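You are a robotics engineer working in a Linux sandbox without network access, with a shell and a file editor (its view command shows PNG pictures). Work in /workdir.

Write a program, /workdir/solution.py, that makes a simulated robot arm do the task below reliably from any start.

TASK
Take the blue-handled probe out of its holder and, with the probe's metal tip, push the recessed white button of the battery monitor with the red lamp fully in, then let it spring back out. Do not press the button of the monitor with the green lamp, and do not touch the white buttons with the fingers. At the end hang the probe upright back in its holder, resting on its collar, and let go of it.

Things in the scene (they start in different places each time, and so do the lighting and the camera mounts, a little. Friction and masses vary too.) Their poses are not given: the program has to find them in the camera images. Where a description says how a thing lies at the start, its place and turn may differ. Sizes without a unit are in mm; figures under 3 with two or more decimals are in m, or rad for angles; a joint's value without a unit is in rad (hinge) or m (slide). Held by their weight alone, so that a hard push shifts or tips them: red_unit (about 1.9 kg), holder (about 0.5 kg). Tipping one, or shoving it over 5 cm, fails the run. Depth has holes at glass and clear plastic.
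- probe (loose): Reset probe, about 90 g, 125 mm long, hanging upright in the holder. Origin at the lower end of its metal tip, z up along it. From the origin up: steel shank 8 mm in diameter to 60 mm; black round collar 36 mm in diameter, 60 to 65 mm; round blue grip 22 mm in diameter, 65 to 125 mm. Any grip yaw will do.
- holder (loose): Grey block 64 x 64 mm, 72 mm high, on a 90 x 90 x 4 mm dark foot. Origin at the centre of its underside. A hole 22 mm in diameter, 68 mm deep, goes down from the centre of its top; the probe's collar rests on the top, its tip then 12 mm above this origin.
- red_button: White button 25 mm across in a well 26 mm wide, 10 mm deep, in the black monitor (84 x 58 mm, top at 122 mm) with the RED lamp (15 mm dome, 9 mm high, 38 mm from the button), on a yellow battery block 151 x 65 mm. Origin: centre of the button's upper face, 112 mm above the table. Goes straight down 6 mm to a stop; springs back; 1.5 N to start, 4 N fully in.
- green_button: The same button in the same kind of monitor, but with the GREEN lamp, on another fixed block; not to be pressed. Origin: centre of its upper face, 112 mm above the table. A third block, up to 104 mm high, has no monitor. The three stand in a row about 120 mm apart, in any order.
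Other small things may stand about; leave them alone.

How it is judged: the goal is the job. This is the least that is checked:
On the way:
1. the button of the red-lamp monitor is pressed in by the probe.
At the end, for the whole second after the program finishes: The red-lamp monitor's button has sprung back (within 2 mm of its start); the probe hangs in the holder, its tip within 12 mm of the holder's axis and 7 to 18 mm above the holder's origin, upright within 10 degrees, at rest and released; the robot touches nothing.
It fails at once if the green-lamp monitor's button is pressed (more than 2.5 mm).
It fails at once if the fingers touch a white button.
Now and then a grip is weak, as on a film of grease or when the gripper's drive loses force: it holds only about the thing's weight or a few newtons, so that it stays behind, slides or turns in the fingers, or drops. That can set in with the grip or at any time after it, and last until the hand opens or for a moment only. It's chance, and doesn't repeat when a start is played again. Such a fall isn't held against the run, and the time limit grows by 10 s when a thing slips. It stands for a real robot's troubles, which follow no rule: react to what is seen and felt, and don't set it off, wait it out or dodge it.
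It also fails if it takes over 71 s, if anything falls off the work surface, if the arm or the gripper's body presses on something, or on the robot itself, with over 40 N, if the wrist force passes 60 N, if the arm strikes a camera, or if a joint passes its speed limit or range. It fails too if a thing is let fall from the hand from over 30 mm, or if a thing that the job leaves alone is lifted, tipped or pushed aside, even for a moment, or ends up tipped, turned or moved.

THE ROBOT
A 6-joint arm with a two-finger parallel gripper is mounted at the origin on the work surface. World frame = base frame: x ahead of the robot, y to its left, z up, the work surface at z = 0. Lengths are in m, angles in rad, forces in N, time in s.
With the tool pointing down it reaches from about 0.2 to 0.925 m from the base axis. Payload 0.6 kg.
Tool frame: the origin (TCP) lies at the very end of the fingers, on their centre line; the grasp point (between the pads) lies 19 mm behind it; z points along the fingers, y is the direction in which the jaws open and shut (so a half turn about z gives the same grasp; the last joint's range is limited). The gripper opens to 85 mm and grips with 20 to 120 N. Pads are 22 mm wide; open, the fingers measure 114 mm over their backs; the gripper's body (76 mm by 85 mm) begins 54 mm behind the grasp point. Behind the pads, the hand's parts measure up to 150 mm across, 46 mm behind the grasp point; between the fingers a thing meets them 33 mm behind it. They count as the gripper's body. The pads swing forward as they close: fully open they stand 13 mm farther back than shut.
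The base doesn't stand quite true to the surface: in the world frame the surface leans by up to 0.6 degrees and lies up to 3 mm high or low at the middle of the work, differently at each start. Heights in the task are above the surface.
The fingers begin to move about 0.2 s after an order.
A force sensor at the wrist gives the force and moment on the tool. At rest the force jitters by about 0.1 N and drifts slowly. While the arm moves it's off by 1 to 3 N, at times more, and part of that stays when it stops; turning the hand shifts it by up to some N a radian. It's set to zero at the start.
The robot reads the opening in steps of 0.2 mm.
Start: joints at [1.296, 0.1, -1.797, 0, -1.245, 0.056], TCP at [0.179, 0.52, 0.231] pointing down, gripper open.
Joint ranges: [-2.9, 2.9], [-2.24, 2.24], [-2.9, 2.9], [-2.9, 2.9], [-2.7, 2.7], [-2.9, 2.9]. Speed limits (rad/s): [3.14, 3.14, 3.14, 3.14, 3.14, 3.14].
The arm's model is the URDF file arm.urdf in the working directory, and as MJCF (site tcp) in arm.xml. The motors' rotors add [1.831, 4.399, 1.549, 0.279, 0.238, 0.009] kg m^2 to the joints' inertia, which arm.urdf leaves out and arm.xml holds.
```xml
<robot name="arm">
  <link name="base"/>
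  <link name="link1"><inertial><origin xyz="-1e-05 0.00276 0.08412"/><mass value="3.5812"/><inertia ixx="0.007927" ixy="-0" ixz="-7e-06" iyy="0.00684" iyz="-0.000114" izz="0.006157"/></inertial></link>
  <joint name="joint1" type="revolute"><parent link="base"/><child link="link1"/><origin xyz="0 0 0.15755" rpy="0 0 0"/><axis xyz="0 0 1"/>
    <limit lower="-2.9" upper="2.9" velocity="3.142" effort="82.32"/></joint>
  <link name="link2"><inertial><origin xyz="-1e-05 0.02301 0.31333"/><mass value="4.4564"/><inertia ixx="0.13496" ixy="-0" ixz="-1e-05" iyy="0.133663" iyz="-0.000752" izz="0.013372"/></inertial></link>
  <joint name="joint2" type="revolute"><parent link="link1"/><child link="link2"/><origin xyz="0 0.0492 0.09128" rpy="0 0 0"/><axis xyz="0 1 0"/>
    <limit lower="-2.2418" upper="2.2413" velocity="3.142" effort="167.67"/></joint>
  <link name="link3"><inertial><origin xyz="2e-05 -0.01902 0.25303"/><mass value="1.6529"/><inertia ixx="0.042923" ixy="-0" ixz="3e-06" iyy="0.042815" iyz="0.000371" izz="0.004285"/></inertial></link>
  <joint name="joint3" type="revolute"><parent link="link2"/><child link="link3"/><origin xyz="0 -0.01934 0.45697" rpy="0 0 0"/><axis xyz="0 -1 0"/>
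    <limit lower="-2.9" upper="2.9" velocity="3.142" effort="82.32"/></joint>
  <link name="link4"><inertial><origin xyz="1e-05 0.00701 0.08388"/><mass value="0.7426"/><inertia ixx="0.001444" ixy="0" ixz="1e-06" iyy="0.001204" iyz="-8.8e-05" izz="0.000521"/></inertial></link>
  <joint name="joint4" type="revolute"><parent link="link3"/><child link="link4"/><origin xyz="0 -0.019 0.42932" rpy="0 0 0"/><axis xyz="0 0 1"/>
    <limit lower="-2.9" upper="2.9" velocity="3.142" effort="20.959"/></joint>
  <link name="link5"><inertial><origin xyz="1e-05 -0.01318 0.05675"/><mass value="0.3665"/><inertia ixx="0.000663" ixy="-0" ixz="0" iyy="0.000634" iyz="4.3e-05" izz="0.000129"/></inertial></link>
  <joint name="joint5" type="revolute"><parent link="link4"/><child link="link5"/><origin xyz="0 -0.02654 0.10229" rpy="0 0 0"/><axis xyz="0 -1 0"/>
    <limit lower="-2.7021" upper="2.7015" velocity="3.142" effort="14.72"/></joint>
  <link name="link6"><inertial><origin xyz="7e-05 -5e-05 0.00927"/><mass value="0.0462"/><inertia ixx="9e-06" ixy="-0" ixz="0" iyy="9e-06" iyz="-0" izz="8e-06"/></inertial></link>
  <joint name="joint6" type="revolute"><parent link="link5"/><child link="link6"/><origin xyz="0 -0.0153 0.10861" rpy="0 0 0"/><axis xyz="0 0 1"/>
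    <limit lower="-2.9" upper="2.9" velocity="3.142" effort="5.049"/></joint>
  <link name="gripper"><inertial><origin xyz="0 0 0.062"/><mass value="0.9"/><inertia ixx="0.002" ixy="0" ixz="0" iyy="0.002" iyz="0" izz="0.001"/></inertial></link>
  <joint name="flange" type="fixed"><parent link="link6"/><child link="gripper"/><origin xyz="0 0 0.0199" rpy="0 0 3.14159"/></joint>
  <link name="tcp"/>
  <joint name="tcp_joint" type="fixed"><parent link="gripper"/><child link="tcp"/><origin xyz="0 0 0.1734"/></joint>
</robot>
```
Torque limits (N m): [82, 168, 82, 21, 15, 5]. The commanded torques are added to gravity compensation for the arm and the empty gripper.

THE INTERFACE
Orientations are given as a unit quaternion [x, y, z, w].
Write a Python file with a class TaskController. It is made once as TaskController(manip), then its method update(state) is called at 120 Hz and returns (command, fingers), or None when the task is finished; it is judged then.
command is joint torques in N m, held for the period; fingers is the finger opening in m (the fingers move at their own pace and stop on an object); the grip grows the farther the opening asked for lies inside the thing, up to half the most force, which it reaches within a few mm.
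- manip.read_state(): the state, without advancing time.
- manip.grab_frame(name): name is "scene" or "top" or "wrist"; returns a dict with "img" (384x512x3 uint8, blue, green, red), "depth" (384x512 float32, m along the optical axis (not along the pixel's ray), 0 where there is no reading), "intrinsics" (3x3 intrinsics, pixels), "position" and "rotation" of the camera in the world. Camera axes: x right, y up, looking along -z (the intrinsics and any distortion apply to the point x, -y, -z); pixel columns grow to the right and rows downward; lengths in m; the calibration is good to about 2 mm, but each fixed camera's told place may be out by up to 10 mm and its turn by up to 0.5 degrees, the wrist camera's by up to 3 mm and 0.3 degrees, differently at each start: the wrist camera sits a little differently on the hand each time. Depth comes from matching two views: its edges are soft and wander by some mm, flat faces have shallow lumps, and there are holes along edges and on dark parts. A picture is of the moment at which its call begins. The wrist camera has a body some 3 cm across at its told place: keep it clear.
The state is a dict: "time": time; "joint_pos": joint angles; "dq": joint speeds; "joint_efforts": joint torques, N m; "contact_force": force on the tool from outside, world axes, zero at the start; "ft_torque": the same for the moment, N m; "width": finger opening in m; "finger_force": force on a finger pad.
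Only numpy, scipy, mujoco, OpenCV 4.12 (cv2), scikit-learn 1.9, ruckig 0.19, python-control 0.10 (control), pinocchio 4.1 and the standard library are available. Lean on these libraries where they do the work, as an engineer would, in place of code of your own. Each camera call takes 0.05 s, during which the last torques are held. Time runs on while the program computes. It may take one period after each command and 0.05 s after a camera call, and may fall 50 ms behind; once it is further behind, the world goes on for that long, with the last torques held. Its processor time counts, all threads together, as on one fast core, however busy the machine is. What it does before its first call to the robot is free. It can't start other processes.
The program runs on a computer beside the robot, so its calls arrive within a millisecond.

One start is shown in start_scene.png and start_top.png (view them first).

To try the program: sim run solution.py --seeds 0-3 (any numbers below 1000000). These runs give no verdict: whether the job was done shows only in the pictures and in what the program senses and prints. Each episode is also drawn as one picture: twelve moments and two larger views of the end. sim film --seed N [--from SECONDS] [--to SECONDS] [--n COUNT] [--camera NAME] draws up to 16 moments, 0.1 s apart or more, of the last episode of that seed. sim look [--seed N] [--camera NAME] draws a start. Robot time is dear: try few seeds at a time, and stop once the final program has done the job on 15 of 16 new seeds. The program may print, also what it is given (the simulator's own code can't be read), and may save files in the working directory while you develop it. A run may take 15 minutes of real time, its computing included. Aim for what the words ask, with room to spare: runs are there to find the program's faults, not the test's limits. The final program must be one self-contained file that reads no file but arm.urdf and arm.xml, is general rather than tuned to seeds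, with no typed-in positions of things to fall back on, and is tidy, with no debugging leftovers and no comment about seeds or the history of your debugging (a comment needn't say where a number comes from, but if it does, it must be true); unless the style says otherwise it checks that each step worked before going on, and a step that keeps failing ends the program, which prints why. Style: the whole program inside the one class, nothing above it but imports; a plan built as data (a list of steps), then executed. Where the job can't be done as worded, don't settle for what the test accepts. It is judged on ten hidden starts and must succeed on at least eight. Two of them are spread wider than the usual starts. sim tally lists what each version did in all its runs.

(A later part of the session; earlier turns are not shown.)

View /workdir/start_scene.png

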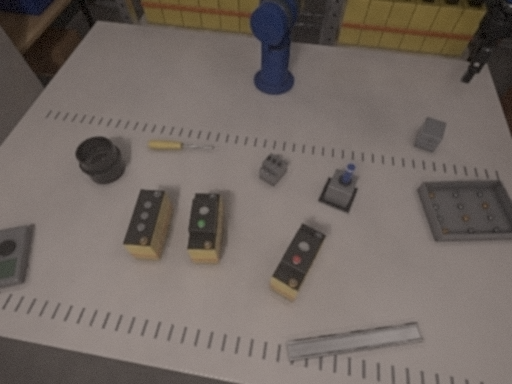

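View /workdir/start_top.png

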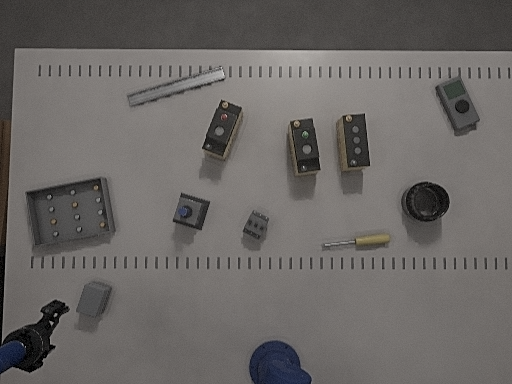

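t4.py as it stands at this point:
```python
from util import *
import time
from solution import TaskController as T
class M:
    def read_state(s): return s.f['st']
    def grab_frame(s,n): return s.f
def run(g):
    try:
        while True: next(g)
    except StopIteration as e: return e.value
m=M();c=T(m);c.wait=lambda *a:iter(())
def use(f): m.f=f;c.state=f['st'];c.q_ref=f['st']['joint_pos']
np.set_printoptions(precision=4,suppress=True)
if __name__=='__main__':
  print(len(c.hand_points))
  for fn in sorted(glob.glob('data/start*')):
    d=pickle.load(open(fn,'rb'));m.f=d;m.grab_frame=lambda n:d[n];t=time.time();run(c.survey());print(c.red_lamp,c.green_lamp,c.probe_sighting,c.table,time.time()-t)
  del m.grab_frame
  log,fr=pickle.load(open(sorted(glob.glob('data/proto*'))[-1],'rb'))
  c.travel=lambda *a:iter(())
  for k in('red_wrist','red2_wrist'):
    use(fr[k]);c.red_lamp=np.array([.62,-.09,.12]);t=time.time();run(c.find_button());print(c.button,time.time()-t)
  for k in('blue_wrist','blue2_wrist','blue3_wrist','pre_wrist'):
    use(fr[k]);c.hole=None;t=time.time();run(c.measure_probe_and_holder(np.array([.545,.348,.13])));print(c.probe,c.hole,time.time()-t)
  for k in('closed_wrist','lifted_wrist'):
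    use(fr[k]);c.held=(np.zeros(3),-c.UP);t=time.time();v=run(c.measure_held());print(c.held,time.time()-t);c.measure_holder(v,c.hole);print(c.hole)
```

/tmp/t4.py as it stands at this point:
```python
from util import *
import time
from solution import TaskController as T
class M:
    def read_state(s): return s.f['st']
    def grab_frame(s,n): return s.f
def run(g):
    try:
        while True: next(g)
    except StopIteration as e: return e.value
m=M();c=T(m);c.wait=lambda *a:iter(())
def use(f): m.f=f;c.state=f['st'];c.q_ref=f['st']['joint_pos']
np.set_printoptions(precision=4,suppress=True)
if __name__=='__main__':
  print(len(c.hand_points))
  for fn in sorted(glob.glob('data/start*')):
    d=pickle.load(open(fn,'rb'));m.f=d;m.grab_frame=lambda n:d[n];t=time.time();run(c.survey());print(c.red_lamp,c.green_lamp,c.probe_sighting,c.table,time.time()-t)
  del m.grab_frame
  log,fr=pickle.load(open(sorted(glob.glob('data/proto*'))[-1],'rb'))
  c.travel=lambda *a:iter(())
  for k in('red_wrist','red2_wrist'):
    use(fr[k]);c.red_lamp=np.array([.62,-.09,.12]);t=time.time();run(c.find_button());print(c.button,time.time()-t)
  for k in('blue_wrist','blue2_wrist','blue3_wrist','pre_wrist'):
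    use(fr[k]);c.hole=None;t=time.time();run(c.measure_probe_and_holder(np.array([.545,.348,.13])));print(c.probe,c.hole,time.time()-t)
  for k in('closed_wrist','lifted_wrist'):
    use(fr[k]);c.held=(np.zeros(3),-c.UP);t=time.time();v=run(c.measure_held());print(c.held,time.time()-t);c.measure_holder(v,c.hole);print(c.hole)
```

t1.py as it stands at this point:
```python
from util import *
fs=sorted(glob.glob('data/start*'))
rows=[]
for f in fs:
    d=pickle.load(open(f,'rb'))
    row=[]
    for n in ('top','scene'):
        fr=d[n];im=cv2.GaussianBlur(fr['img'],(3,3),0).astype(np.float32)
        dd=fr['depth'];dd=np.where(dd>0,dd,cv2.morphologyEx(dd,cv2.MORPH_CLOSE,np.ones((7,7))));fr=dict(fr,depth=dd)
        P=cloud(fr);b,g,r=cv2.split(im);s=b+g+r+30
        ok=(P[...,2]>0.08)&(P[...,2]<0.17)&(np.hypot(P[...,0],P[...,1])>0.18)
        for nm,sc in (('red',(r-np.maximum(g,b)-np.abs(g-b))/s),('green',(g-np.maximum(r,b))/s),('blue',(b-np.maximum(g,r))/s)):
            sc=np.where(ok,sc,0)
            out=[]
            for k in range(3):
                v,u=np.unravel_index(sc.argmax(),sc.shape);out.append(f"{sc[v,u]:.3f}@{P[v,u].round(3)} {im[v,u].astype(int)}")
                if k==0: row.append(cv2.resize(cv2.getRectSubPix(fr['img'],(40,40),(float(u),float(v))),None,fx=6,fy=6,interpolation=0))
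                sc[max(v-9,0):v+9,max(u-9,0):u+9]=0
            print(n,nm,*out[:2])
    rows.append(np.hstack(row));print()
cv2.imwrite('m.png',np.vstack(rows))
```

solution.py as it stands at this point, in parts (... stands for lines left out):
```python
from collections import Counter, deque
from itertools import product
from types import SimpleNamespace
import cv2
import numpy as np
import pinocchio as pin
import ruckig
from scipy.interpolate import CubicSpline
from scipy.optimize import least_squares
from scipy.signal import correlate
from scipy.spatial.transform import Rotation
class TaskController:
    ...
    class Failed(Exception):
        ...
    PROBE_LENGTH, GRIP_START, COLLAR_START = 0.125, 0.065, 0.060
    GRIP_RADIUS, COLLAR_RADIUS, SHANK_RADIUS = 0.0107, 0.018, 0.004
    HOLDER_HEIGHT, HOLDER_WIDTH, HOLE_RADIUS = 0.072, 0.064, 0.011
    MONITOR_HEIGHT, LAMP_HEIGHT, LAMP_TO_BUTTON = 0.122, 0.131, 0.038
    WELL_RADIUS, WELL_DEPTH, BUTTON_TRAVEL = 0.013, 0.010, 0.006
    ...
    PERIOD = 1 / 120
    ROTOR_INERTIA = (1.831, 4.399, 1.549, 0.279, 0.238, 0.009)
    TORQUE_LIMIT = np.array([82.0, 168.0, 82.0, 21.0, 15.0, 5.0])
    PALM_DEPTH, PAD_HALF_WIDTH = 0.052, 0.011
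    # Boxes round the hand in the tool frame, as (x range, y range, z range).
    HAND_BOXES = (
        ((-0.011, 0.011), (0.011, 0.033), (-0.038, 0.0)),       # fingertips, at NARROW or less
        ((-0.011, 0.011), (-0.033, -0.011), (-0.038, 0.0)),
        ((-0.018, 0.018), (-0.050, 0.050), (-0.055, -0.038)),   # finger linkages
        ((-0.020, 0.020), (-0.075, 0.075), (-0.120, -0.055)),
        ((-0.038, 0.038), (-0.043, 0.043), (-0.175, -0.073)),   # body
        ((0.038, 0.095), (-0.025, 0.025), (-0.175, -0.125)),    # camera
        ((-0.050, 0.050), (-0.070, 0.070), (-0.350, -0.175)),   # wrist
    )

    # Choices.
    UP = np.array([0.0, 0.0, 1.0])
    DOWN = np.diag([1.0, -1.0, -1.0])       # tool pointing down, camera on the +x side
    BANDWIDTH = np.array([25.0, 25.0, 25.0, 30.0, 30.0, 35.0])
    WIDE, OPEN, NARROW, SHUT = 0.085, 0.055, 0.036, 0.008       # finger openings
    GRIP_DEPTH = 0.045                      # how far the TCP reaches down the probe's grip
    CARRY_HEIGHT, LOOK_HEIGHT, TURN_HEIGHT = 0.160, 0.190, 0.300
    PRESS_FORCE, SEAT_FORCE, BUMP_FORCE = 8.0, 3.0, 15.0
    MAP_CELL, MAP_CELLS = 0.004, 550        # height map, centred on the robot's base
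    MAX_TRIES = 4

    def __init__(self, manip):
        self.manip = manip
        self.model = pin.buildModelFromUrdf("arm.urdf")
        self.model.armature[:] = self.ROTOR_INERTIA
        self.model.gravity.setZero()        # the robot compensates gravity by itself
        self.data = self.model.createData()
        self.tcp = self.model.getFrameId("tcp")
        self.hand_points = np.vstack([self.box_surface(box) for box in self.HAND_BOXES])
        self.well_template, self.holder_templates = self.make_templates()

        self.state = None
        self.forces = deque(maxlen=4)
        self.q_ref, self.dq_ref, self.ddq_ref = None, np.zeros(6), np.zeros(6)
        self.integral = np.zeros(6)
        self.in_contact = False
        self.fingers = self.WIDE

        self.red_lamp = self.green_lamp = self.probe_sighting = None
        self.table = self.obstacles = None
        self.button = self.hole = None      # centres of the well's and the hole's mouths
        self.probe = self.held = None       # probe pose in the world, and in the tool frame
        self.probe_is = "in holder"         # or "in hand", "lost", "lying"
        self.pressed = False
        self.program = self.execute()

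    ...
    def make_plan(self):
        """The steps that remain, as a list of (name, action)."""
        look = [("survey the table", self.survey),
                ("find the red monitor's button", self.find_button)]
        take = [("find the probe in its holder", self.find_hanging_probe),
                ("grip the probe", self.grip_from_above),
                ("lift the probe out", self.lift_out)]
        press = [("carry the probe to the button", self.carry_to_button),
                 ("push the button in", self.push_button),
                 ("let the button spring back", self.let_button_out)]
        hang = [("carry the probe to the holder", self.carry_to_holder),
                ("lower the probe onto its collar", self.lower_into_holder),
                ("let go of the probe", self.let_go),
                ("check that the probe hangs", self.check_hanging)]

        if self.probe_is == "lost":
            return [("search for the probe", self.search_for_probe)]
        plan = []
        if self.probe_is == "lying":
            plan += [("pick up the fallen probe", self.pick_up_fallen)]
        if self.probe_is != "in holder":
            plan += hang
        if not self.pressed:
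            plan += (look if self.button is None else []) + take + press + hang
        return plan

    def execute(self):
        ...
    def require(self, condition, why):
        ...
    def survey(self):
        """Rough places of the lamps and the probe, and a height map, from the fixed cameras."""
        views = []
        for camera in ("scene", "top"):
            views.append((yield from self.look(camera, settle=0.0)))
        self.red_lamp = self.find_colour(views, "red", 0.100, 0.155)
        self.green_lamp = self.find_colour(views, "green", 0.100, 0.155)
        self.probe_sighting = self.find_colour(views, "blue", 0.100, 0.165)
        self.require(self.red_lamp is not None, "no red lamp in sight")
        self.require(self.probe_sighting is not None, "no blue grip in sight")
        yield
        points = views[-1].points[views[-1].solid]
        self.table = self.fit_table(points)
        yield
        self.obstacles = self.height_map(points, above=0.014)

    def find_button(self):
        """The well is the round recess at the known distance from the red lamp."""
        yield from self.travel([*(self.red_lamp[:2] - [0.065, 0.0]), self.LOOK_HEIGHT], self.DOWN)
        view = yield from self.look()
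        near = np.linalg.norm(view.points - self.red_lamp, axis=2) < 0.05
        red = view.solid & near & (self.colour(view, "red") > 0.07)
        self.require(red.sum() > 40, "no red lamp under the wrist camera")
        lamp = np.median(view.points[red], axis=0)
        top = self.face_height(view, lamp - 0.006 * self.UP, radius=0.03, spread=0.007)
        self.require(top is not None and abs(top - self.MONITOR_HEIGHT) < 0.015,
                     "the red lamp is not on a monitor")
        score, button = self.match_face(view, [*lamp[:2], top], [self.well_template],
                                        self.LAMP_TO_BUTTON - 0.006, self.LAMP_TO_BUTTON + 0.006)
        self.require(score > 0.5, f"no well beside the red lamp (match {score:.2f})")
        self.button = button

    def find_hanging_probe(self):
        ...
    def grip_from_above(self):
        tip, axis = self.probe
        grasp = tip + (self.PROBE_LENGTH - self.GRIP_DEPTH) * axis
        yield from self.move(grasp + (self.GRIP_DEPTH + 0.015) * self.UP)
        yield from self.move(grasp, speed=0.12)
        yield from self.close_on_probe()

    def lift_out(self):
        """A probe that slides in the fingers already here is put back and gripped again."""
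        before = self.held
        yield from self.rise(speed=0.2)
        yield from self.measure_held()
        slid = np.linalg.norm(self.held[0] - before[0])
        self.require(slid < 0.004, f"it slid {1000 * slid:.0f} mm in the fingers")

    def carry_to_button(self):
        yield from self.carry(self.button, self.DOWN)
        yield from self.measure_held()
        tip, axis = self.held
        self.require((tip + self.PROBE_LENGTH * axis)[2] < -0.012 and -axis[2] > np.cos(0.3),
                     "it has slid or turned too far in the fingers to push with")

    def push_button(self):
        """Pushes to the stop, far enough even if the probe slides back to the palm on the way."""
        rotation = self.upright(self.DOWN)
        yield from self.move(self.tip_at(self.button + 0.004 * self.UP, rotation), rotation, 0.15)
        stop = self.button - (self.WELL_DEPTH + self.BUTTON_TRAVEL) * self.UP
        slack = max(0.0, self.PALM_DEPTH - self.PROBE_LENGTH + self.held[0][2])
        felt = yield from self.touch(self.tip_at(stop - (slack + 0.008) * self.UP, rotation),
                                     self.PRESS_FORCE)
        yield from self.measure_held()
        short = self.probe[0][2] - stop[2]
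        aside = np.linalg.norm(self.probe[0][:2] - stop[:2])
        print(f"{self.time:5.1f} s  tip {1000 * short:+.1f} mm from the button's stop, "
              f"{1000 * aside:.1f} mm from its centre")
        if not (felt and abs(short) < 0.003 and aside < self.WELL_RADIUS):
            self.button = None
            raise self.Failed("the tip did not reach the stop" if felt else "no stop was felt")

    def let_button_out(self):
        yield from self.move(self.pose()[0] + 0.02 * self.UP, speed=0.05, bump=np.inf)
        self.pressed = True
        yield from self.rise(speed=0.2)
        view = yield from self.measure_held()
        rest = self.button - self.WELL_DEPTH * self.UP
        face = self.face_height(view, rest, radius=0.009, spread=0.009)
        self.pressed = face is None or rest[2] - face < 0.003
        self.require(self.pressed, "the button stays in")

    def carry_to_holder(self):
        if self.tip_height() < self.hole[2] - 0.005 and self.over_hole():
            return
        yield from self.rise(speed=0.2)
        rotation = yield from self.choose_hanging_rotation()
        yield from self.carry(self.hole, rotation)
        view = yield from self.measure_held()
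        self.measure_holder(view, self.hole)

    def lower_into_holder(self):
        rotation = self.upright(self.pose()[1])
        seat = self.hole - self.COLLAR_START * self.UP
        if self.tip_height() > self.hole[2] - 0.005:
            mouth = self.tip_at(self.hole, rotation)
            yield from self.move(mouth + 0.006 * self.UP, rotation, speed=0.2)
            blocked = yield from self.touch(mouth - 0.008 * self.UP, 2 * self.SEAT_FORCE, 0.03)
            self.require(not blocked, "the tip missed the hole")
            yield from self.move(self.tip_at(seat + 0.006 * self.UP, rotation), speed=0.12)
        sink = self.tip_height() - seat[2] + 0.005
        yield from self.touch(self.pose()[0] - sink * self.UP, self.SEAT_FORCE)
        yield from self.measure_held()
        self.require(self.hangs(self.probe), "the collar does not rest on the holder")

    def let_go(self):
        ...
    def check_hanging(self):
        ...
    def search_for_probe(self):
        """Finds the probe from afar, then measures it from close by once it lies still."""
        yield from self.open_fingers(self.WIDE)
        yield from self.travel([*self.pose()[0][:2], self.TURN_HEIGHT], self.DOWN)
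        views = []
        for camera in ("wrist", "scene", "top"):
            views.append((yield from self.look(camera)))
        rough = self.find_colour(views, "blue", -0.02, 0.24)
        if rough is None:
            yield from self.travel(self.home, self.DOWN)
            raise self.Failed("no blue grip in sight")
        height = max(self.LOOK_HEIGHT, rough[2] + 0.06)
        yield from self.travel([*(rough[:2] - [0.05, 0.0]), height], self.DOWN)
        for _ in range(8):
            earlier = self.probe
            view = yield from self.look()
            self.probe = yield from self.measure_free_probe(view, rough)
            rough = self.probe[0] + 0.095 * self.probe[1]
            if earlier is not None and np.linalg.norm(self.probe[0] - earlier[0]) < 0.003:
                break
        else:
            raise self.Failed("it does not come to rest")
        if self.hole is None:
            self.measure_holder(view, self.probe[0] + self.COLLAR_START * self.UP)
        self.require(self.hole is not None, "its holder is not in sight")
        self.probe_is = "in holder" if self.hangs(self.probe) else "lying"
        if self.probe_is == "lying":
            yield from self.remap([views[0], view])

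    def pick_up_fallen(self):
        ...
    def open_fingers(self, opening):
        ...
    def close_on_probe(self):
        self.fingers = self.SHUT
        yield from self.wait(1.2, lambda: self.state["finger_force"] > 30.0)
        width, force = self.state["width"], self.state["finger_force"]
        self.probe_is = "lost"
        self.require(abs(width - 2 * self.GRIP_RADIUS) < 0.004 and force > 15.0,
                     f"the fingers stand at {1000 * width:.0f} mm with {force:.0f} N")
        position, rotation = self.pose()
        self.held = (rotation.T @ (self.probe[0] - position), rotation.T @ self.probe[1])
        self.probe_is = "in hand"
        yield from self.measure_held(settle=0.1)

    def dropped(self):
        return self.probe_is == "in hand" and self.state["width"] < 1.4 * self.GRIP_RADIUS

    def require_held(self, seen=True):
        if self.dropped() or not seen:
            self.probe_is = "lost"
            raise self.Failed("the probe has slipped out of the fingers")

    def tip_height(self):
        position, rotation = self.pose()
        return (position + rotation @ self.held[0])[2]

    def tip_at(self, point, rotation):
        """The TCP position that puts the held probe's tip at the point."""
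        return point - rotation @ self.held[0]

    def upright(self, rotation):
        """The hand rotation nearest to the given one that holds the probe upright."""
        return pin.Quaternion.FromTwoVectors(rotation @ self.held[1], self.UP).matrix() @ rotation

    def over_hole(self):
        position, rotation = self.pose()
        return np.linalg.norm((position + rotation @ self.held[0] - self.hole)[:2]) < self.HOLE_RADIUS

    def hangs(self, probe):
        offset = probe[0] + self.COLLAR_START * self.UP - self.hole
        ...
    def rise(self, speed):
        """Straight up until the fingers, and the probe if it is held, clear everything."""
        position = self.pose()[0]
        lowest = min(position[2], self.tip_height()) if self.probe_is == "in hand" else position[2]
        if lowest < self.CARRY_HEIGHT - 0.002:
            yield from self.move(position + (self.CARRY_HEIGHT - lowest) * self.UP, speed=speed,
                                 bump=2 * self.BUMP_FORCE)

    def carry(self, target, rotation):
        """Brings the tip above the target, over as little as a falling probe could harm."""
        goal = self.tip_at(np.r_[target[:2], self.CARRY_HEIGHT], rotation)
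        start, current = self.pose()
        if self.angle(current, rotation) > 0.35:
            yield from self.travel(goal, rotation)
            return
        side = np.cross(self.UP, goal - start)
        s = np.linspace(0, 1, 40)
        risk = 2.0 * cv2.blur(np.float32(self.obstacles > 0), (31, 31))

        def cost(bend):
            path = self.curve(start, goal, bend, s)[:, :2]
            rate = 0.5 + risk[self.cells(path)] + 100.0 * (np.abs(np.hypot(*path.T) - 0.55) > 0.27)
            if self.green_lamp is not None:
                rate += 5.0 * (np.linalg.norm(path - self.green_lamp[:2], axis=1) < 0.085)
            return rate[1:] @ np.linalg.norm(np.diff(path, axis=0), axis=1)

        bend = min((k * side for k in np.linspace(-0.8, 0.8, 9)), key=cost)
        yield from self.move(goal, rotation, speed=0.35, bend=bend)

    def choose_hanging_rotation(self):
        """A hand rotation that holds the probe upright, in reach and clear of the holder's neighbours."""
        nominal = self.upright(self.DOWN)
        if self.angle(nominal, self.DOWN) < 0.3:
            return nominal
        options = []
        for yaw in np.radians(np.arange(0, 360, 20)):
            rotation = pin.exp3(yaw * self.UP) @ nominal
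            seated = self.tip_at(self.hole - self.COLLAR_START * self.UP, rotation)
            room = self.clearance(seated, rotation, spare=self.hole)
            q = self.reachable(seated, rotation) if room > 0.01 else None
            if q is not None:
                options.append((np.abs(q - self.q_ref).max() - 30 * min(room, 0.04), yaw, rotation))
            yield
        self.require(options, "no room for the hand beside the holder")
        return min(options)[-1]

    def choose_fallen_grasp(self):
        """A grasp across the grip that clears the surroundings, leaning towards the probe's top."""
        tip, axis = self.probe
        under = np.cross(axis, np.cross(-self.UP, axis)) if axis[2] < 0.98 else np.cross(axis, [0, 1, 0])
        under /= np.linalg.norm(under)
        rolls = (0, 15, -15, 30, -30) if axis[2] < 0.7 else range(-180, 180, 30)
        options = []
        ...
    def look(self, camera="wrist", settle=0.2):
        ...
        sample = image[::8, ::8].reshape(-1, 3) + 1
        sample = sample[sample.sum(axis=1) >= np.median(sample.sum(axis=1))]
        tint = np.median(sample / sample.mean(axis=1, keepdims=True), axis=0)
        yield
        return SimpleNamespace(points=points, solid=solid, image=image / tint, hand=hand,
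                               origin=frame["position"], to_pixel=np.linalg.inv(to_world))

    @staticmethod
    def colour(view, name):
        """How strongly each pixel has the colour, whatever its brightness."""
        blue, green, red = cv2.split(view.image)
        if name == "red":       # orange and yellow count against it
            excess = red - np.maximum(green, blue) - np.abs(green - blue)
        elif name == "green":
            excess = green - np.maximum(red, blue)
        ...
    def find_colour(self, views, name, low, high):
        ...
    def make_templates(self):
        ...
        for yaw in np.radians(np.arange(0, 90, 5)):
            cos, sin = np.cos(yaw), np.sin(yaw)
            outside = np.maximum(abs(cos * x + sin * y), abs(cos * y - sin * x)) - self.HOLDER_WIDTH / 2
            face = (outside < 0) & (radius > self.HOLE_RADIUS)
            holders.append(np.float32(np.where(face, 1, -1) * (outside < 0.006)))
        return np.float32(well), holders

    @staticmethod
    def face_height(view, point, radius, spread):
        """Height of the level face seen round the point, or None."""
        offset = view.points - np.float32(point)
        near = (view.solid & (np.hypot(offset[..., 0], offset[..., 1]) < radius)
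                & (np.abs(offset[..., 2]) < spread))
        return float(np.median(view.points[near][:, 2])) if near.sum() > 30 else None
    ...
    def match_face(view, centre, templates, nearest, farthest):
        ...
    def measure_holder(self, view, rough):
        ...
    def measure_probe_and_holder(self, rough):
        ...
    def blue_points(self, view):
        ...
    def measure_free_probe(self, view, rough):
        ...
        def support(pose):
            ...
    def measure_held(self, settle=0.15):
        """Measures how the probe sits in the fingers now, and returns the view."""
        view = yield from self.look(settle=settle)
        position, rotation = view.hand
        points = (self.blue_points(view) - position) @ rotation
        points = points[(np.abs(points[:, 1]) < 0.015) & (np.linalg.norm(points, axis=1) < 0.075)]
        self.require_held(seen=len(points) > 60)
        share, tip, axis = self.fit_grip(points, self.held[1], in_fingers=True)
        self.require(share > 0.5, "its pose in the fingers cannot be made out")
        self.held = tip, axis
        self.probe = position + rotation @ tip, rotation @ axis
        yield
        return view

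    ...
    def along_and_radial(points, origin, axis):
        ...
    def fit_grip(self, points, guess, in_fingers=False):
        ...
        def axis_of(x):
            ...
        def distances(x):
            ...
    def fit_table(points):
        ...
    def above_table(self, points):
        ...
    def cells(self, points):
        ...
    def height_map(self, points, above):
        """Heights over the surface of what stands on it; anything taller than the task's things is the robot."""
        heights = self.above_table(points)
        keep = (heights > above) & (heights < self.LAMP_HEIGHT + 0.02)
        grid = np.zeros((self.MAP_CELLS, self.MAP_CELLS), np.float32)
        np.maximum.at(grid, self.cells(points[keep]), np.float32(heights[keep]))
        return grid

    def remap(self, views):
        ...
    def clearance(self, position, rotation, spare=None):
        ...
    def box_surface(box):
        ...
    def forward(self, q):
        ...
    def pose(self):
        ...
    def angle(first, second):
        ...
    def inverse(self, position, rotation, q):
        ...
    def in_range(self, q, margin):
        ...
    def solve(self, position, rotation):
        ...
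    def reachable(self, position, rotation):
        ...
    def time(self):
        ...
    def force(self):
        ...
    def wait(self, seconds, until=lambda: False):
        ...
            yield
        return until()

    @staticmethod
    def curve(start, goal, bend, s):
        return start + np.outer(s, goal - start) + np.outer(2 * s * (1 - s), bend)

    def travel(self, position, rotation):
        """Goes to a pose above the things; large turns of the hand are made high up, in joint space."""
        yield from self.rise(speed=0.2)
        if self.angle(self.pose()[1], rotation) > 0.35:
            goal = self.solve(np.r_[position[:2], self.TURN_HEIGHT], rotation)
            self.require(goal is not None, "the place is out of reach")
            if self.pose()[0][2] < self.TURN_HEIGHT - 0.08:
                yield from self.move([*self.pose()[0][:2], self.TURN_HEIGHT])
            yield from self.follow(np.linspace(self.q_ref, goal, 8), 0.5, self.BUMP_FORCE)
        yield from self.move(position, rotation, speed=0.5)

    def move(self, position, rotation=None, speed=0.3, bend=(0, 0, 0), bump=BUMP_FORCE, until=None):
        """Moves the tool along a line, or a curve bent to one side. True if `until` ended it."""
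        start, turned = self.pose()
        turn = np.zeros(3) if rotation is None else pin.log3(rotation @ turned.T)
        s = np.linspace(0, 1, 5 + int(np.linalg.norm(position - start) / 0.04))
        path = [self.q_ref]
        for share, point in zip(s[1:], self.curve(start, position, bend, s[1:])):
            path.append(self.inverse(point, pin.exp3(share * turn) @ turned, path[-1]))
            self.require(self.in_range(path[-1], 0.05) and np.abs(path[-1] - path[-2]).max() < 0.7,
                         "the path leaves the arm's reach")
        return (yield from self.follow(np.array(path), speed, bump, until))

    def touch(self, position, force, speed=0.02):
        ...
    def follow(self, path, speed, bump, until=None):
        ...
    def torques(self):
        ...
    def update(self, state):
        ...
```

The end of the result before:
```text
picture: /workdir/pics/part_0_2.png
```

```bash
cd /workdir; python - <<'E'
s=open('solution.py').read()
def rep(a,b):
    global s
    assert s.count(a)==1,(s.count(a),a)
    s=s.replace(a,b)
def between(a,b,new):
    global s
    i=s.index(a);j=s.index(b,i);s=s[:i]+new+s[j:]
between("    def push_button","    def carry_to_holder",'''    def push_button(self):
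        """Pushes to the stop, far enough even if the probe slides back to the palm on the way."""
        rotation = self.upright(self.DOWN)
        face = self.button - self.WELL_DEPTH * self.UP
        stop = face - self.BUTTON_TRAVEL * self.UP
        if not self.tip_within(self.button, 0.005):
            yield from self.move(self.tip_at(self.button + 0.005 * self.UP, rotation), rotation, 0.15)
        yield from self.move(self.tip_at(face + 0.004 * self.UP, rotation), rotation, 0.12)
        slack = max(0.0, self.PALM_DEPTH - self.PROBE_LENGTH + self.held[0][2])
        felt = yield from self.touch(self.tip_at(stop - (slack + 0.008) * self.UP, rotation),
                                     self.PRESS_FORCE)
        yield from self.measure_held()
        short = self.tip()[2] - stop[2]
        if not (felt and abs(short) < 0.003 and self.tip_within(stop, self.WELL_RADIUS)):
            self.button = None
            raise self.Failed(f"the tip ended {1000 * short:.0f} mm above the stop"
                              + ("" if felt else ", and no stop was felt"))
        print(f"{self.time:5.1f} s  button at its stop; the tip is {1000 * short:+.1f} mm from where it should be")
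        self.pressed = True

    def let_button_out(self):
        """A grip that has slipped is renewed while the button still bears the probe's weight."""
        if self.slipped:
            yield from self.move(self.pose()[0] + (self.BUTTON_TRAVEL + 0.001) * self.UP, speed=0.05,
                                 bump=2 * self.BUMP_FORCE)
            yield from self.renew_grip()
        yield from self.rise(speed=0.15)
        view = yield from self.measure_held()
        rest = self.button - self.WELL_DEPTH * self.UP
        face = self.face_height(view, rest, radius=0.009, spread=0.009)
        self.pressed = face is None or rest[2] - face < 0.003
        self.require(self.pressed, "the button stays in")

''')
between("    def lift_out","    def carry_to_button",'''    def lift_out(self):
        """A probe that slides in the fingers already here is put back and gripped again."""
        yield from self.rise(speed=0.2)
        yield from self.measure_held()
        self.require(not self.slipped, "it has slid in the fingers")

''')
rep("""        if self.tip_height() < self.hole[2] - 0.005 and self.over_hole():
            return
""","""        if self.tip()[2] < self.hole[2] - 0.005 and self.tip_within(self.hole, self.HOLE_RADIUS):
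            return
""")
between("    def tip_height","    def tip_at",'''    def tip(self):
        """Where the held probe's tip is now."""
        position, rotation = self.forward(self.state["joint_pos"])
        return position + rotation @ self.held[0]

    def tip_within(self, point, radius):
        return np.linalg.norm((self.tip() - point)[:2]) < radius

''')
between("    def over_hole","    def hangs","")
s=s.replace("self.tip_height()","self.tip()[2]")
rep("""        self.probe_is = "in hand"
        yield from self.measure_held(settle=0.1)
""","""        self.probe_is = "in hand"
        yield from self.measure_held(settle=0.1)
        self.slipped = False

    def renew_grip(self):
        \"\"\"Opens and shuts the fingers too briefly for the standing probe to topple.\"\"\"
        print(f"{self.time:5.1f} s  the probe has slid in the fingers; gripping it afresh")
        self.fingers = self.NARROW
        yield from self.wait(0.11)
        self.fingers = self.SHUT
        yield from self.wait(0.45)
        yield from self.measure_held(settle=0.0)
        self.slipped = False
""")
rep("""        self.held = tip, axis
""","""        self.slipped |= abs(tip[2] - self.held[0][2]) > 0.002 or axis @ self.held[1] < np.cos(0.06)
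        self.held = tip, axis
""")
rep("        self.pressed = False\n        self.program","        self.slipped = self.pressed = False\n        self.program")
between("    def carry(self","    def choose_hanging",'''    def carry(self, target, rotation):
        """Brings the tip above the target."""
        goal = self.tip_at(np.r_[target[:2], self.CARRY_HEIGHT], rotation)
        start, current = self.pose()
        if self.angle(current, rotation) > 0.35:
            yield from self.travel(goal, rotation)
        elif np.linalg.norm(goal - start) < 0.08:
            yield from self.move(goal, rotation)
        else:
            route = self.open_route(start, goal)
            yield
            yield from self.trace(route, rotation, speed=0.4)

    def open_route(self, start, goal):
        """A curve over free table, where a dropped probe would do no harm and could be picked up."""
        reach = 0.25 * np.linalg.norm(goal - start)
        pulls = np.array([[k * reach * np.cos(a), k * reach * np.sin(a), 0.0]
                          for k in (1.3, 2.2) for a in np.radians(np.arange(0, 360, 30))])
        s = np.linspace(0, 1, 40)[:, None]
        curves = (start + (3 - 2 * s) * s ** 2 * (goal - start)
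                  + 3 * s * (1 - s) ** 2 * pulls[:, None, None] + 3 * s ** 2 * (1 - s) * pulls[None, :, None])
        curves = curves.reshape(-1, len(s), 3)
        points = curves[:, 1:].reshape(-1, 3)
        rate = 1 + 100.0 * (np.abs(np.hypot(points[:, 0], points[:, 1]) - 0.55) > 0.27)
        for height, weight in ((0.0, 2.0), (0.085, 5.0)):
            free = np.uint8(cv2.medianBlur(self.obstacles, 3) <= height)
            distance = self.MAP_CELL * cv2.distanceTransform(free, cv2.DIST_L2, 3)[self.cells(points)]
            rate += weight * np.exp(-(distance / 0.07) ** 2)
        if self.green_lamp is not None:
            rate += 10.0 * (np.linalg.norm((points - self.green_lamp)[:, :2], axis=1) < 0.07)
        steps = np.diff(curves, axis=1)
        lengths = np.linalg.norm(steps, axis=2)
        bends = np.linalg.norm(np.diff(steps / lengths[..., None], axis=1), axis=2)
        sharpest = (bends / lengths[:, 1:]).max(axis=1)
        cost = (rate.reshape(lengths.shape) * lengths).sum(axis=1) + 10.0 * (sharpest > 15.0)
        best = np.argmin(cost)
        covered = np.r_[0.0, np.cumsum(lengths[best])]
        return CubicSpline(covered, curves[best])(np.linspace(0, covered[-1], 20))

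''')
between("    @staticmethod\n    def curve","    def travel","")
between("    def move(self","    def touch",'''    def move(self, position, rotation=None, speed=0.3, bump=BUMP_FORCE, until=None):
        """Moves the tool along a straight line. True if `until` ended the move."""
        start = self.pose()[0]
        line = np.linspace(start, position, 5 + int(np.linalg.norm(position - start) / 0.04))
        return (yield from self.trace(line, rotation, speed, bump, until))

    def trace(self, points, rotation, speed, bump=BUMP_FORCE, until=None):
        """Moves the tool through evenly spaced points, turning it steadily on the way."""
        turned = self.pose()[1]
        turn = np.zeros(3) if rotation is None else pin.log3(rotation @ turned.T)
        path = [self.q_ref]
        for share, point in zip(np.linspace(0, 1, len(points))[1:], points[1:]):
            path.append(self.inverse(point, pin.exp3(share * turn) @ turned, path[-1]))
            self.require(self.in_range(path[-1], 0.05) and np.abs(path[-1] - path[-2]).max() < 0.7,
                         "the path leaves the arm's reach")
        return (yield from self.follow(np.array(path), speed, bump, until))

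''')
rep("""        for _ in range(8):
            earlier = self.probe
""","""        earlier = None
        for _ in range(8):
""")
rep("""            if earlier is not None and np.linalg.norm(self.probe[0] - earlier[0]) < 0.003:
                break
""","""            if earlier is not None and np.linalg.norm(rough - earlier) < 0.002:
                break
            earlier = rough
""")
rep("(-0.075, 0.075), (-0.120","(-0.071, 0.071), (-0.120")
rep("CARRY_HEIGHT, LOOK_HEIGHT, TURN_HEIGHT = 0.160","CARRY_HEIGHT, LOOK_HEIGHT, TURN_HEIGHT = 0.155")
open('solution.py','w').write(s)
E
cat > t6.py <<'E'
from t4 import *
ims=[]
for fn in sorted(glob.glob('data/start*')):
    d=pickle.load(open(fn,'rb'));m.f=d;m.grab_frame=lambda n:d[n];run(c.survey())
    t=time.time();r=c.open_route(np.r_[c.probe_sighting[:2],.24],np.r_[c.red_lamp[:2]-[.038,0],.24]);print(time.time()-t)
    im=cv2.cvtColor(np.uint8(c.obstacles*1600),cv2.COLOR_GRAY2BGR)
    for i,j in zip(*c.cells(r)): im[i,j]=(0,0,255)
    i,j=c.cells(c.green_lamp[None]);cv2.circle(im,(int(j[0]),int(i[0])),2,(0,255,0),-1)
    ims.append(cv2.resize(im[300:520,150:430][::-1,::-1],None,fx=2,fy=2,interpolation=0))
cv2.imwrite('m.png',np.vstack([np.hstack(ims[:3]),np.hstack(ims[3:])]))
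E
OMP_NUM_THREADS=1 python t6.py
```

View /workdir/m.png

```text
0.012862920761108398
0.010419845581054688
0.010027170181274414
0.010360240936279297
0.010247468948364258
0.011260271072387695
```

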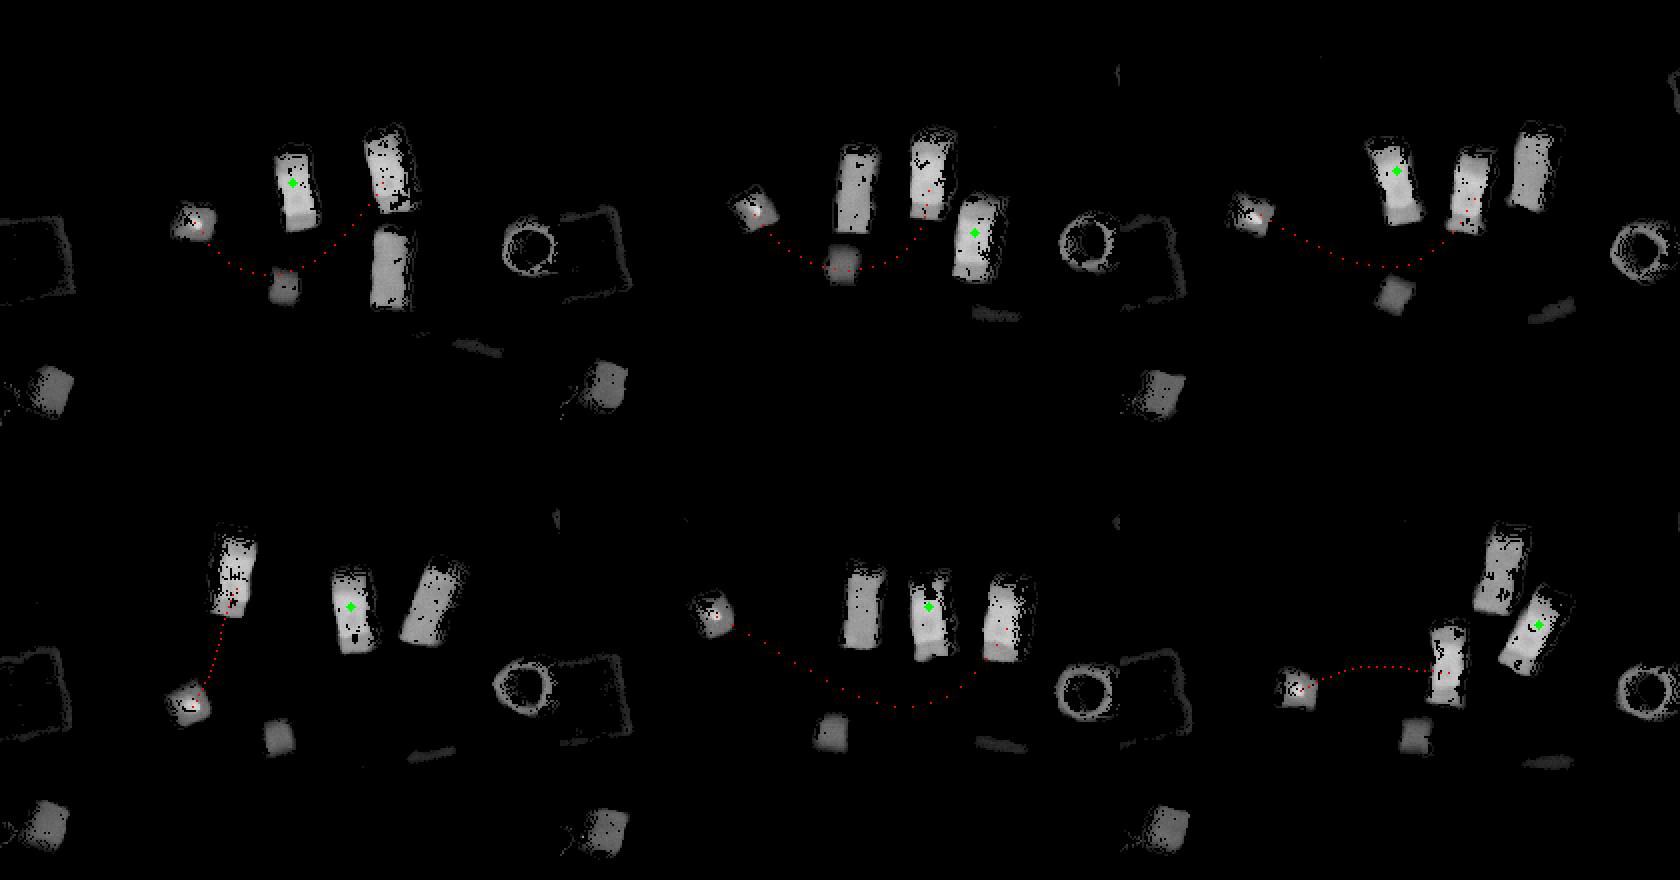

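```bash
cd /workdir; python - <<'E'
s=open('solution.py').read()
def rep(a,b):
    global s
    assert s.count(a)==1,(s.count(a),a)
    s=s.replace(a,b)
rep('''        look = [("survey the table", self.survey),
                ("find the red monitor's button", self.find_button)]
''','')
rep('''            plan += (look if self.button is None else []) + take + press + hang
''','''            if self.red_lamp is None:
                plan += [("survey the table", self.survey)]
            if self.button is None:
                plan += [("find the red monitor's button", self.find_button)]
            plan += take + press + hang
''')
rep('''        views = []
        for camera in ("scene", "top"):''','''        if np.linalg.norm(self.pose()[0] - self.home) > 0.01:
            yield from self.travel(self.home, self.DOWN)
        views = []
        for camera in ("scene", "top"):''')
rep('''        self.red_lamp = self.find_colour(views, "red", 0.100, 0.155)
''','''        red_lamp = self.find_colour(views, "red", 0.100, 0.155)
''')
rep("self.require(self.red_lamp is not None","self.require(red_lamp is not None")
rep('''above=0.014)
''','''above=0.014)
        self.red_lamp = red_lamp
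''')
rep('''        yield from self.travel([*(self.red_lamp[:2] - [0.065''','''        rough, self.red_lamp = self.red_lamp, None      # survey again unless it is confirmed
        yield from self.travel([*(rough[:2] - [0.065''')
rep("view.points - self.red_lamp, axis","view.points - rough, axis")
rep("        self.button = button\n","        self.red_lamp, self.button = lamp, button\n")
rep("        return grid\n","        return cv2.morphologyEx(grid, cv2.MORPH_CLOSE, np.ones((3, 3)))\n")
open('solution.py','w').write(s)
E
. inj.sh; inj "carry the probe to the button" 0.35 4
cat > inj2.py <<'E'
_Dev=TaskController
class TaskController(_Dev):
    loose=0
    def update(s,st):
        r=super().update(st)
        if r is None: return r
        if s.loose==0 and s.step.startswith('push') and s.button is not None and s.tip()[2]<s.button[2]-0.0085: s.loose=1
        if s.loose==1 and s.fingers>0.03: s.loose=2
        if s.loose==1: return r[0],0.0213
        return r
E
python mkdev.py inj2.py; sim run dev.py --seeds 3
```

```text
seed 4: ran (24.36 s, 0.16 s of it while the program computed)
  peaks (forces smoothed over 0.04 s; joint_speed as a share of its limit): {'wrist_N': 3.73, 'joint_speed': 0.31}
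  printed:
      [ 0.13] survey the table: F=[ 0. -0.  0.] held=None tip=None hole=None btn=None
         match 0.93
      [ 3.67] find the red monitor's button: F=[0.6 2.4 0.1] held=None tip=None hole=None btn=[609.0, -266.2, 125.8]
         match 0.6
      [ 5.57] find the probe in its holder: F=[0.4 2.1 0.2] held=None tip=[632.0, 304.2, 14.8] hole=[628.7, 307.3, 75.1] btn=[609.0, -266.2, 125.8]
      [ 7.38] grip the probe: F=[0.5 2.7 3.8] held=[[-0.4, -0.1, 80.6], [3.9, -0.0, -1000.0]] tip=[632.5, 306.9, 14.3] hole=[628.7, 307.3, 75.1] btn=[609.0, -266.2, 125.8]
      [ 8.57] lift the probe out: F=[ 0.   2.4 -0.7] held=[[-0.5, -0.2, 80.6], [4.8, -0.0, -1000.0]] tip=[632.2, 306.9, 155.0] hole=[628.7, 307.3, 75.1] btn=[609.0, -266.2, 125.8]
      9.6 s  could not carry the probe to the button: the probe has slipped out of the fingers
      [13.01] search for the probe: F=[0.2 2.3 0.4] held=[[-0.5, -0.2, 80.6], [4.8, -0.0, -1000.0]] tip=[443.0, 56.7, 29.7] hole=[628.7, 307.3, 75.1] btn=[609.0, -266.2, 125.8]
     13.3 s  could not pick up the fallen probe: it lies where the fingers cannot get round it
      [16.38] search for the probe: F=[0.1 2.2 0.3] held=[[-0.5, -0.2, 80.6], [4.8, -0.0, -1000.0]] tip=[446.4, 56.0, 30.6] hole=[628.7, 307.3, 75.1] btn=[609.0, -266.2, 125.8]
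     16.7 s  could not pick up the fallen probe: it lies where the fingers cannot get round it
      [19.48] search for the probe: F=[0.  2.3 0.1] held=[[-0.5, -0.2, 80.6], [4.8, -0.0, -1000.0]] tip=[445.9, 56.0, 31.1] hole=[628.7, 307.3, 75.1] btn=[609.0, -266.2, 125.8]
     19.8 s  could not pick up the fallen probe: it lies where the fingers cannot get round it
      [22.57] search for the probe: F=[0.2 2.3 0.2] held=[[-0.5, -0.2, 80.6], [4.8, -0.0, -1000.0]] tip=[446.5, 55.6, 31.2] hole=[628.7, 307.3, 75.1] btn=[609.0, -266.2, 125.8]
     22.9 s  could not pick up the fallen probe: it lies where the fingers cannot get round it
    Giving up: 'pick up the fallen probe' failed 4 times.
    data/run_1799220180.566.pkl
seed 4 drawn, picture: /workdir/pics/film_11_4.png
1 run
seed 3: ran (19.96 s, 0.15 s of it while the program computed)
  peaks (forces smoothed over 0.04 s; joint_speed as a share of its limit): {'wrist_N': 8.61, 'joint_speed': 0.3}
  printed:
      [ 0.13] survey the table: F=[-0.1 -0.  -0. ] held=None tip=None hole=None btn=None
         match 0.91
      [ 3.33] find the red monitor's button: F=[ 0.3 -1.1 -0.4] held=None tip=None hole=None btn=[614.6, -152.5, 124.2]
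         match 0.56
      [ 4.83] find the probe in its holder: F=[-0.1 -0.7 -0.3] held=None tip=[532.8, 234.1, 14.2] hole=[531.5, 234.1, 74.3] btn=[614.6, -152.5, 124.2]
      [ 6.64] grip the probe: F=[ 0.2 -0.6  3.4] held=[[1.2, -0.0, 80.3], [-10.1, 0.0, -999.9]] tip=[533.4, 235.3, 13.9] hole=[531.5, 234.1, 74.3] btn=[614.6, -152.5, 124.2]
      [ 7.83] lift the probe out: F=[ 0.2 -1.  -1.4] held=[[2.0, -0.2, 80.3], [-17.3, 0.0, -999.9]] tip=[533.9, 235.3, 155.0] hole=[531.5, 234.1, 74.3] btn=[614.6, -152.5, 124.2]
      [ 9.72] carry the probe to the button: F=[-0.  -1.  -1.4] held=[[2.3, -0.2, 80.3], [-18.5, 0.0, -999.8]] tip=[615.0, -152.6, 155.0] hole=[531.5, 234.1, 74.3] btn=[614.6, -152.5, 124.2]
     11.2 s  button at its stop; the tip is -1.0 mm from where it should be
      [11.20] push the button in: F=[-0.8 -0.   8.2] held=[[0.6, -0.0, 80.3], [-2.5, 0.0, -1000.0]] tip=[613.3, -152.7, 107.2] hole=[531.5, 234.1, 74.3] btn=[614.6, -152.5, 124.2]
      [11.97] let the button spring back: F=[ 0.  -1.  -1.7] held=[[1.9, -0.2, 80.2], [-17.3, 0.0, -999.9]] tip=[614.2, -152.5, 154.1] hole=[531.5, 234.1, 74.3] btn=[614.6, -152.5, 124.2]
         match 0.7
      [13.86] carry the probe to the holder: F=[ 0.1 -1.1 -1.6] held=[[1.3, -0.0, 80.1], [-10.7, 0.0, -999.9]] tip=[530.8, 234.0, 155.2] hole=[532.0, 234.6, 74.2] btn=[614.6, -152.5, 124.2]
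      [16.45] lower the probe onto its collar: F=[-0.5 -1.1  2.8] held=[[1.6, 0.0, 80.2], [-12.3, 0.0, -999.9]] tip=[532.4, 234.5, 14.0] hole=[532.0, 234.6, 74.2] btn=[614.6, -152.5, 124.2]
      [17.43] let go of the probe: F=[-0.2 -0.8 -0.3] held=[[1.6, 0.0, 80.2], [-12.3, 0.0, -999.9]] tip=[532.4, 234.5, 14.0] hole=[532.0, 234.6, 74.2] btn=[614.6, -152.5, 124.2]
         match 0.57
      [18.51] check that the probe hangs: F=[ 0.5 -1.3 -0.2] held=[[1.6, 0.0, 80.2], [-12.3, 0.0, -999.9]] tip=[532.3, 234.9, 14.2] hole=[531.8, 233.7, 74.4] btn=[614.6, -152.5, 124.2]
     18.5 s  done: the button was pressed and the probe hangs in its holder
    data/run_1799220208.583.pkl
seed 3 drawn, picture: /workdir/pics/film_12_3.png
1 run
```

View /workdir/pics/film_11_4.png

```bash
cd /workdir; python - <<'E'
import pickle
log,fr=pickle.load(open('data/run_1799220208.583.pkl','rb'))
for l in log[::40]:
    if 10<l['time']<14: print(round(l['time'],2),l['width'],round(l['finger_force'],1))
E
cat > t7.py <<'E'
from t4 import *
import sys
log,fr=pickle.load(open(sys.argv[1],'rb'))
c.travel=lambda *a:iter(());c.open_fingers=lambda *a:iter(())
it=iter(fr)
class MM:
    def read_state(s): s.f=next(it);c.state=s.f['st'];return s.f['st']
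    def grab_frame(s,n): assert n==s.f['name'];return s.f
c.manip=MM();c.state=fr[0]['st'];c.q_ref=c.state['joint_pos'];c.home=c.pose()[0]
run(c.survey());run(c.find_button());run(c.find_hanging_probe())
it=iter([f for f in fr if f['step'].startswith('search')])
run(c.search_for_probe());print(c.probe,c.table)
im=cv2.applyColorMap(np.uint8(np.clip(c.obstacles*2000,0,255)),cv2.COLORMAP_TURBO)
for i,j in zip(*c.cells(c.probe[0]+np.linspace(0,.125,30)[:,None]*c.probe[1])): im[i,j]=255
cv2.imwrite('m.png',cv2.resize(im[330:470,200:380][::-1,::-1],None,fx=6,fy=6,interpolation=0))
cl=c.clearance;best=[]
def f(p,r,**k):
    x=cl(p,r,**k);best.append((x,p,r[:,2]));return x
c.clearance=f
try: print(run(c.choose_fallen_grasp()))
except Exception as e: print(e)
for b in sorted(best,key=lambda b:-b[0])[:6]: print(b)
E
python t7.py data/run_1799220180.566.pkl
```

View /workdir/m.png

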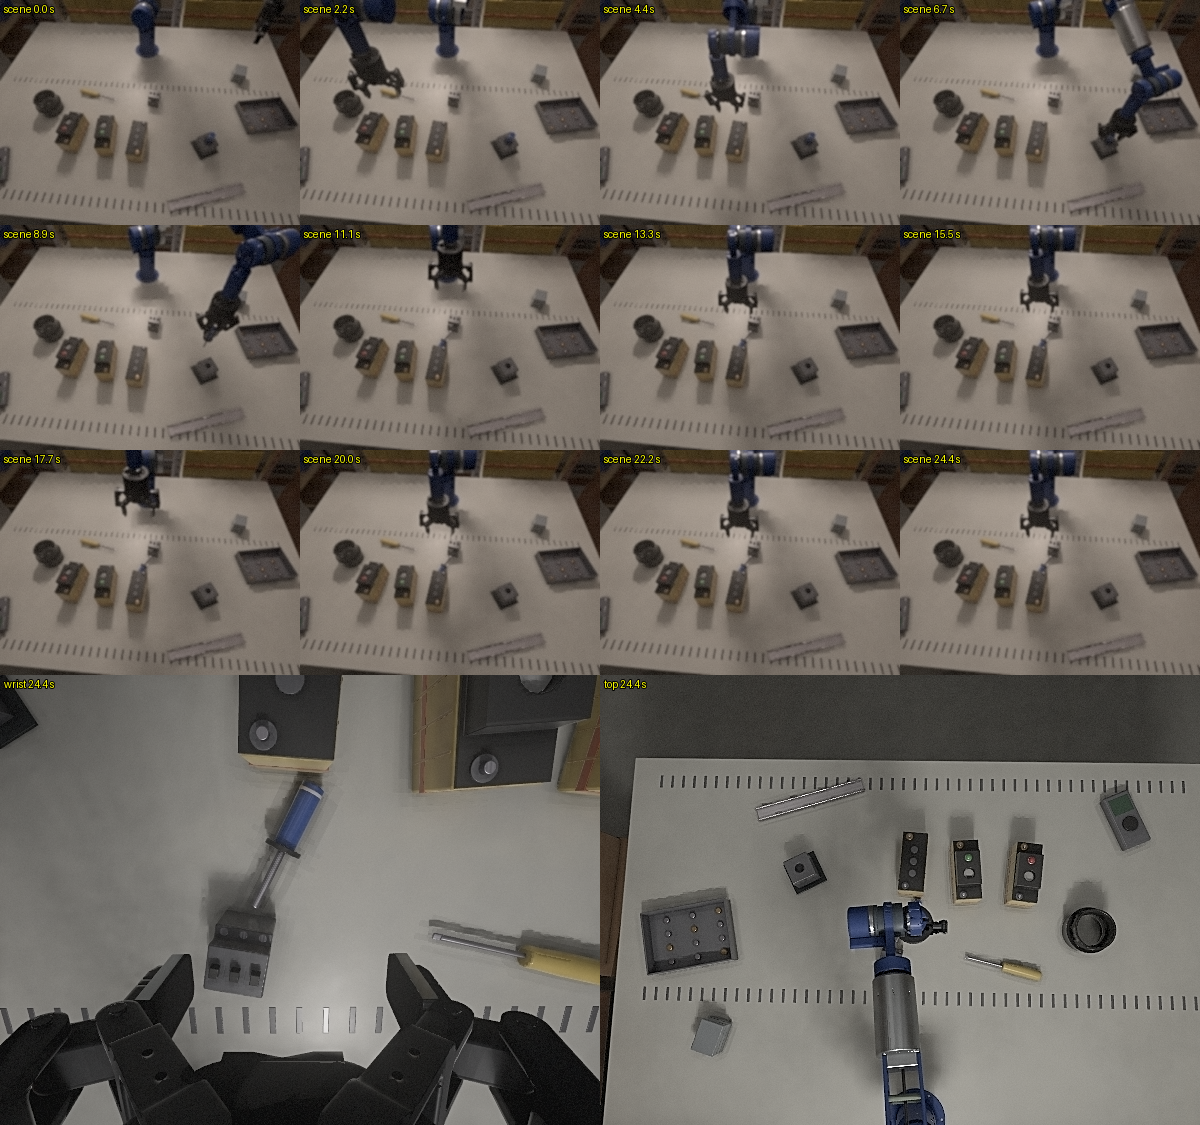

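```text
10.02 0.02109 36.6
10.35 0.02109 36.6
10.68 0.02109 36.6
11.02 0.02147 23.0
11.4 0.02147 22.1
11.73 0.02147 22.1
12.12 0.02147 22.1
12.45 0.02147 22.1
12.78 0.02147 22.1
13.12 0.02147 22.1
13.45 0.02147 22.1
13.78 0.02147 22.1
(array([0.443 , 0.0567, 0.0297]), array([ 0.8892, -0.4427, -0.1154])) [-0.0086 -0.0013  0.0093]
it lies where the fingers cannot get round it
(np.float64(-0.013230693433031862), array([0.5303, 0.0177, 0.0116]), array([ 0.1333,  0.4922, -0.8602]))
(np.float64(-0.018463294537080982), array([0.5309, 0.0201, 0.0073]), array([ 0.1333,  0.4922, -0.8602]))
(np.float64(-0.03172773610692092), array([0.5303, 0.0177, 0.0116]), array([ 0.1333,  0.4922, -0.8602]))
(np.float64(-0.03611492664110219), array([0.5309, 0.0201, 0.0073]), array([ 0.1333,  0.4922, -0.8602]))
(np.float64(-0.04016917836224522), array([0.5293, 0.016 , 0.0108]), array([ 0.0155,  0.2814, -0.9595]))
(np.float64(-0.04016917836224522), array([0.5293, 0.016 , 0.0108]), array([ 0.0155,  0.2814, -0.9595]))
```

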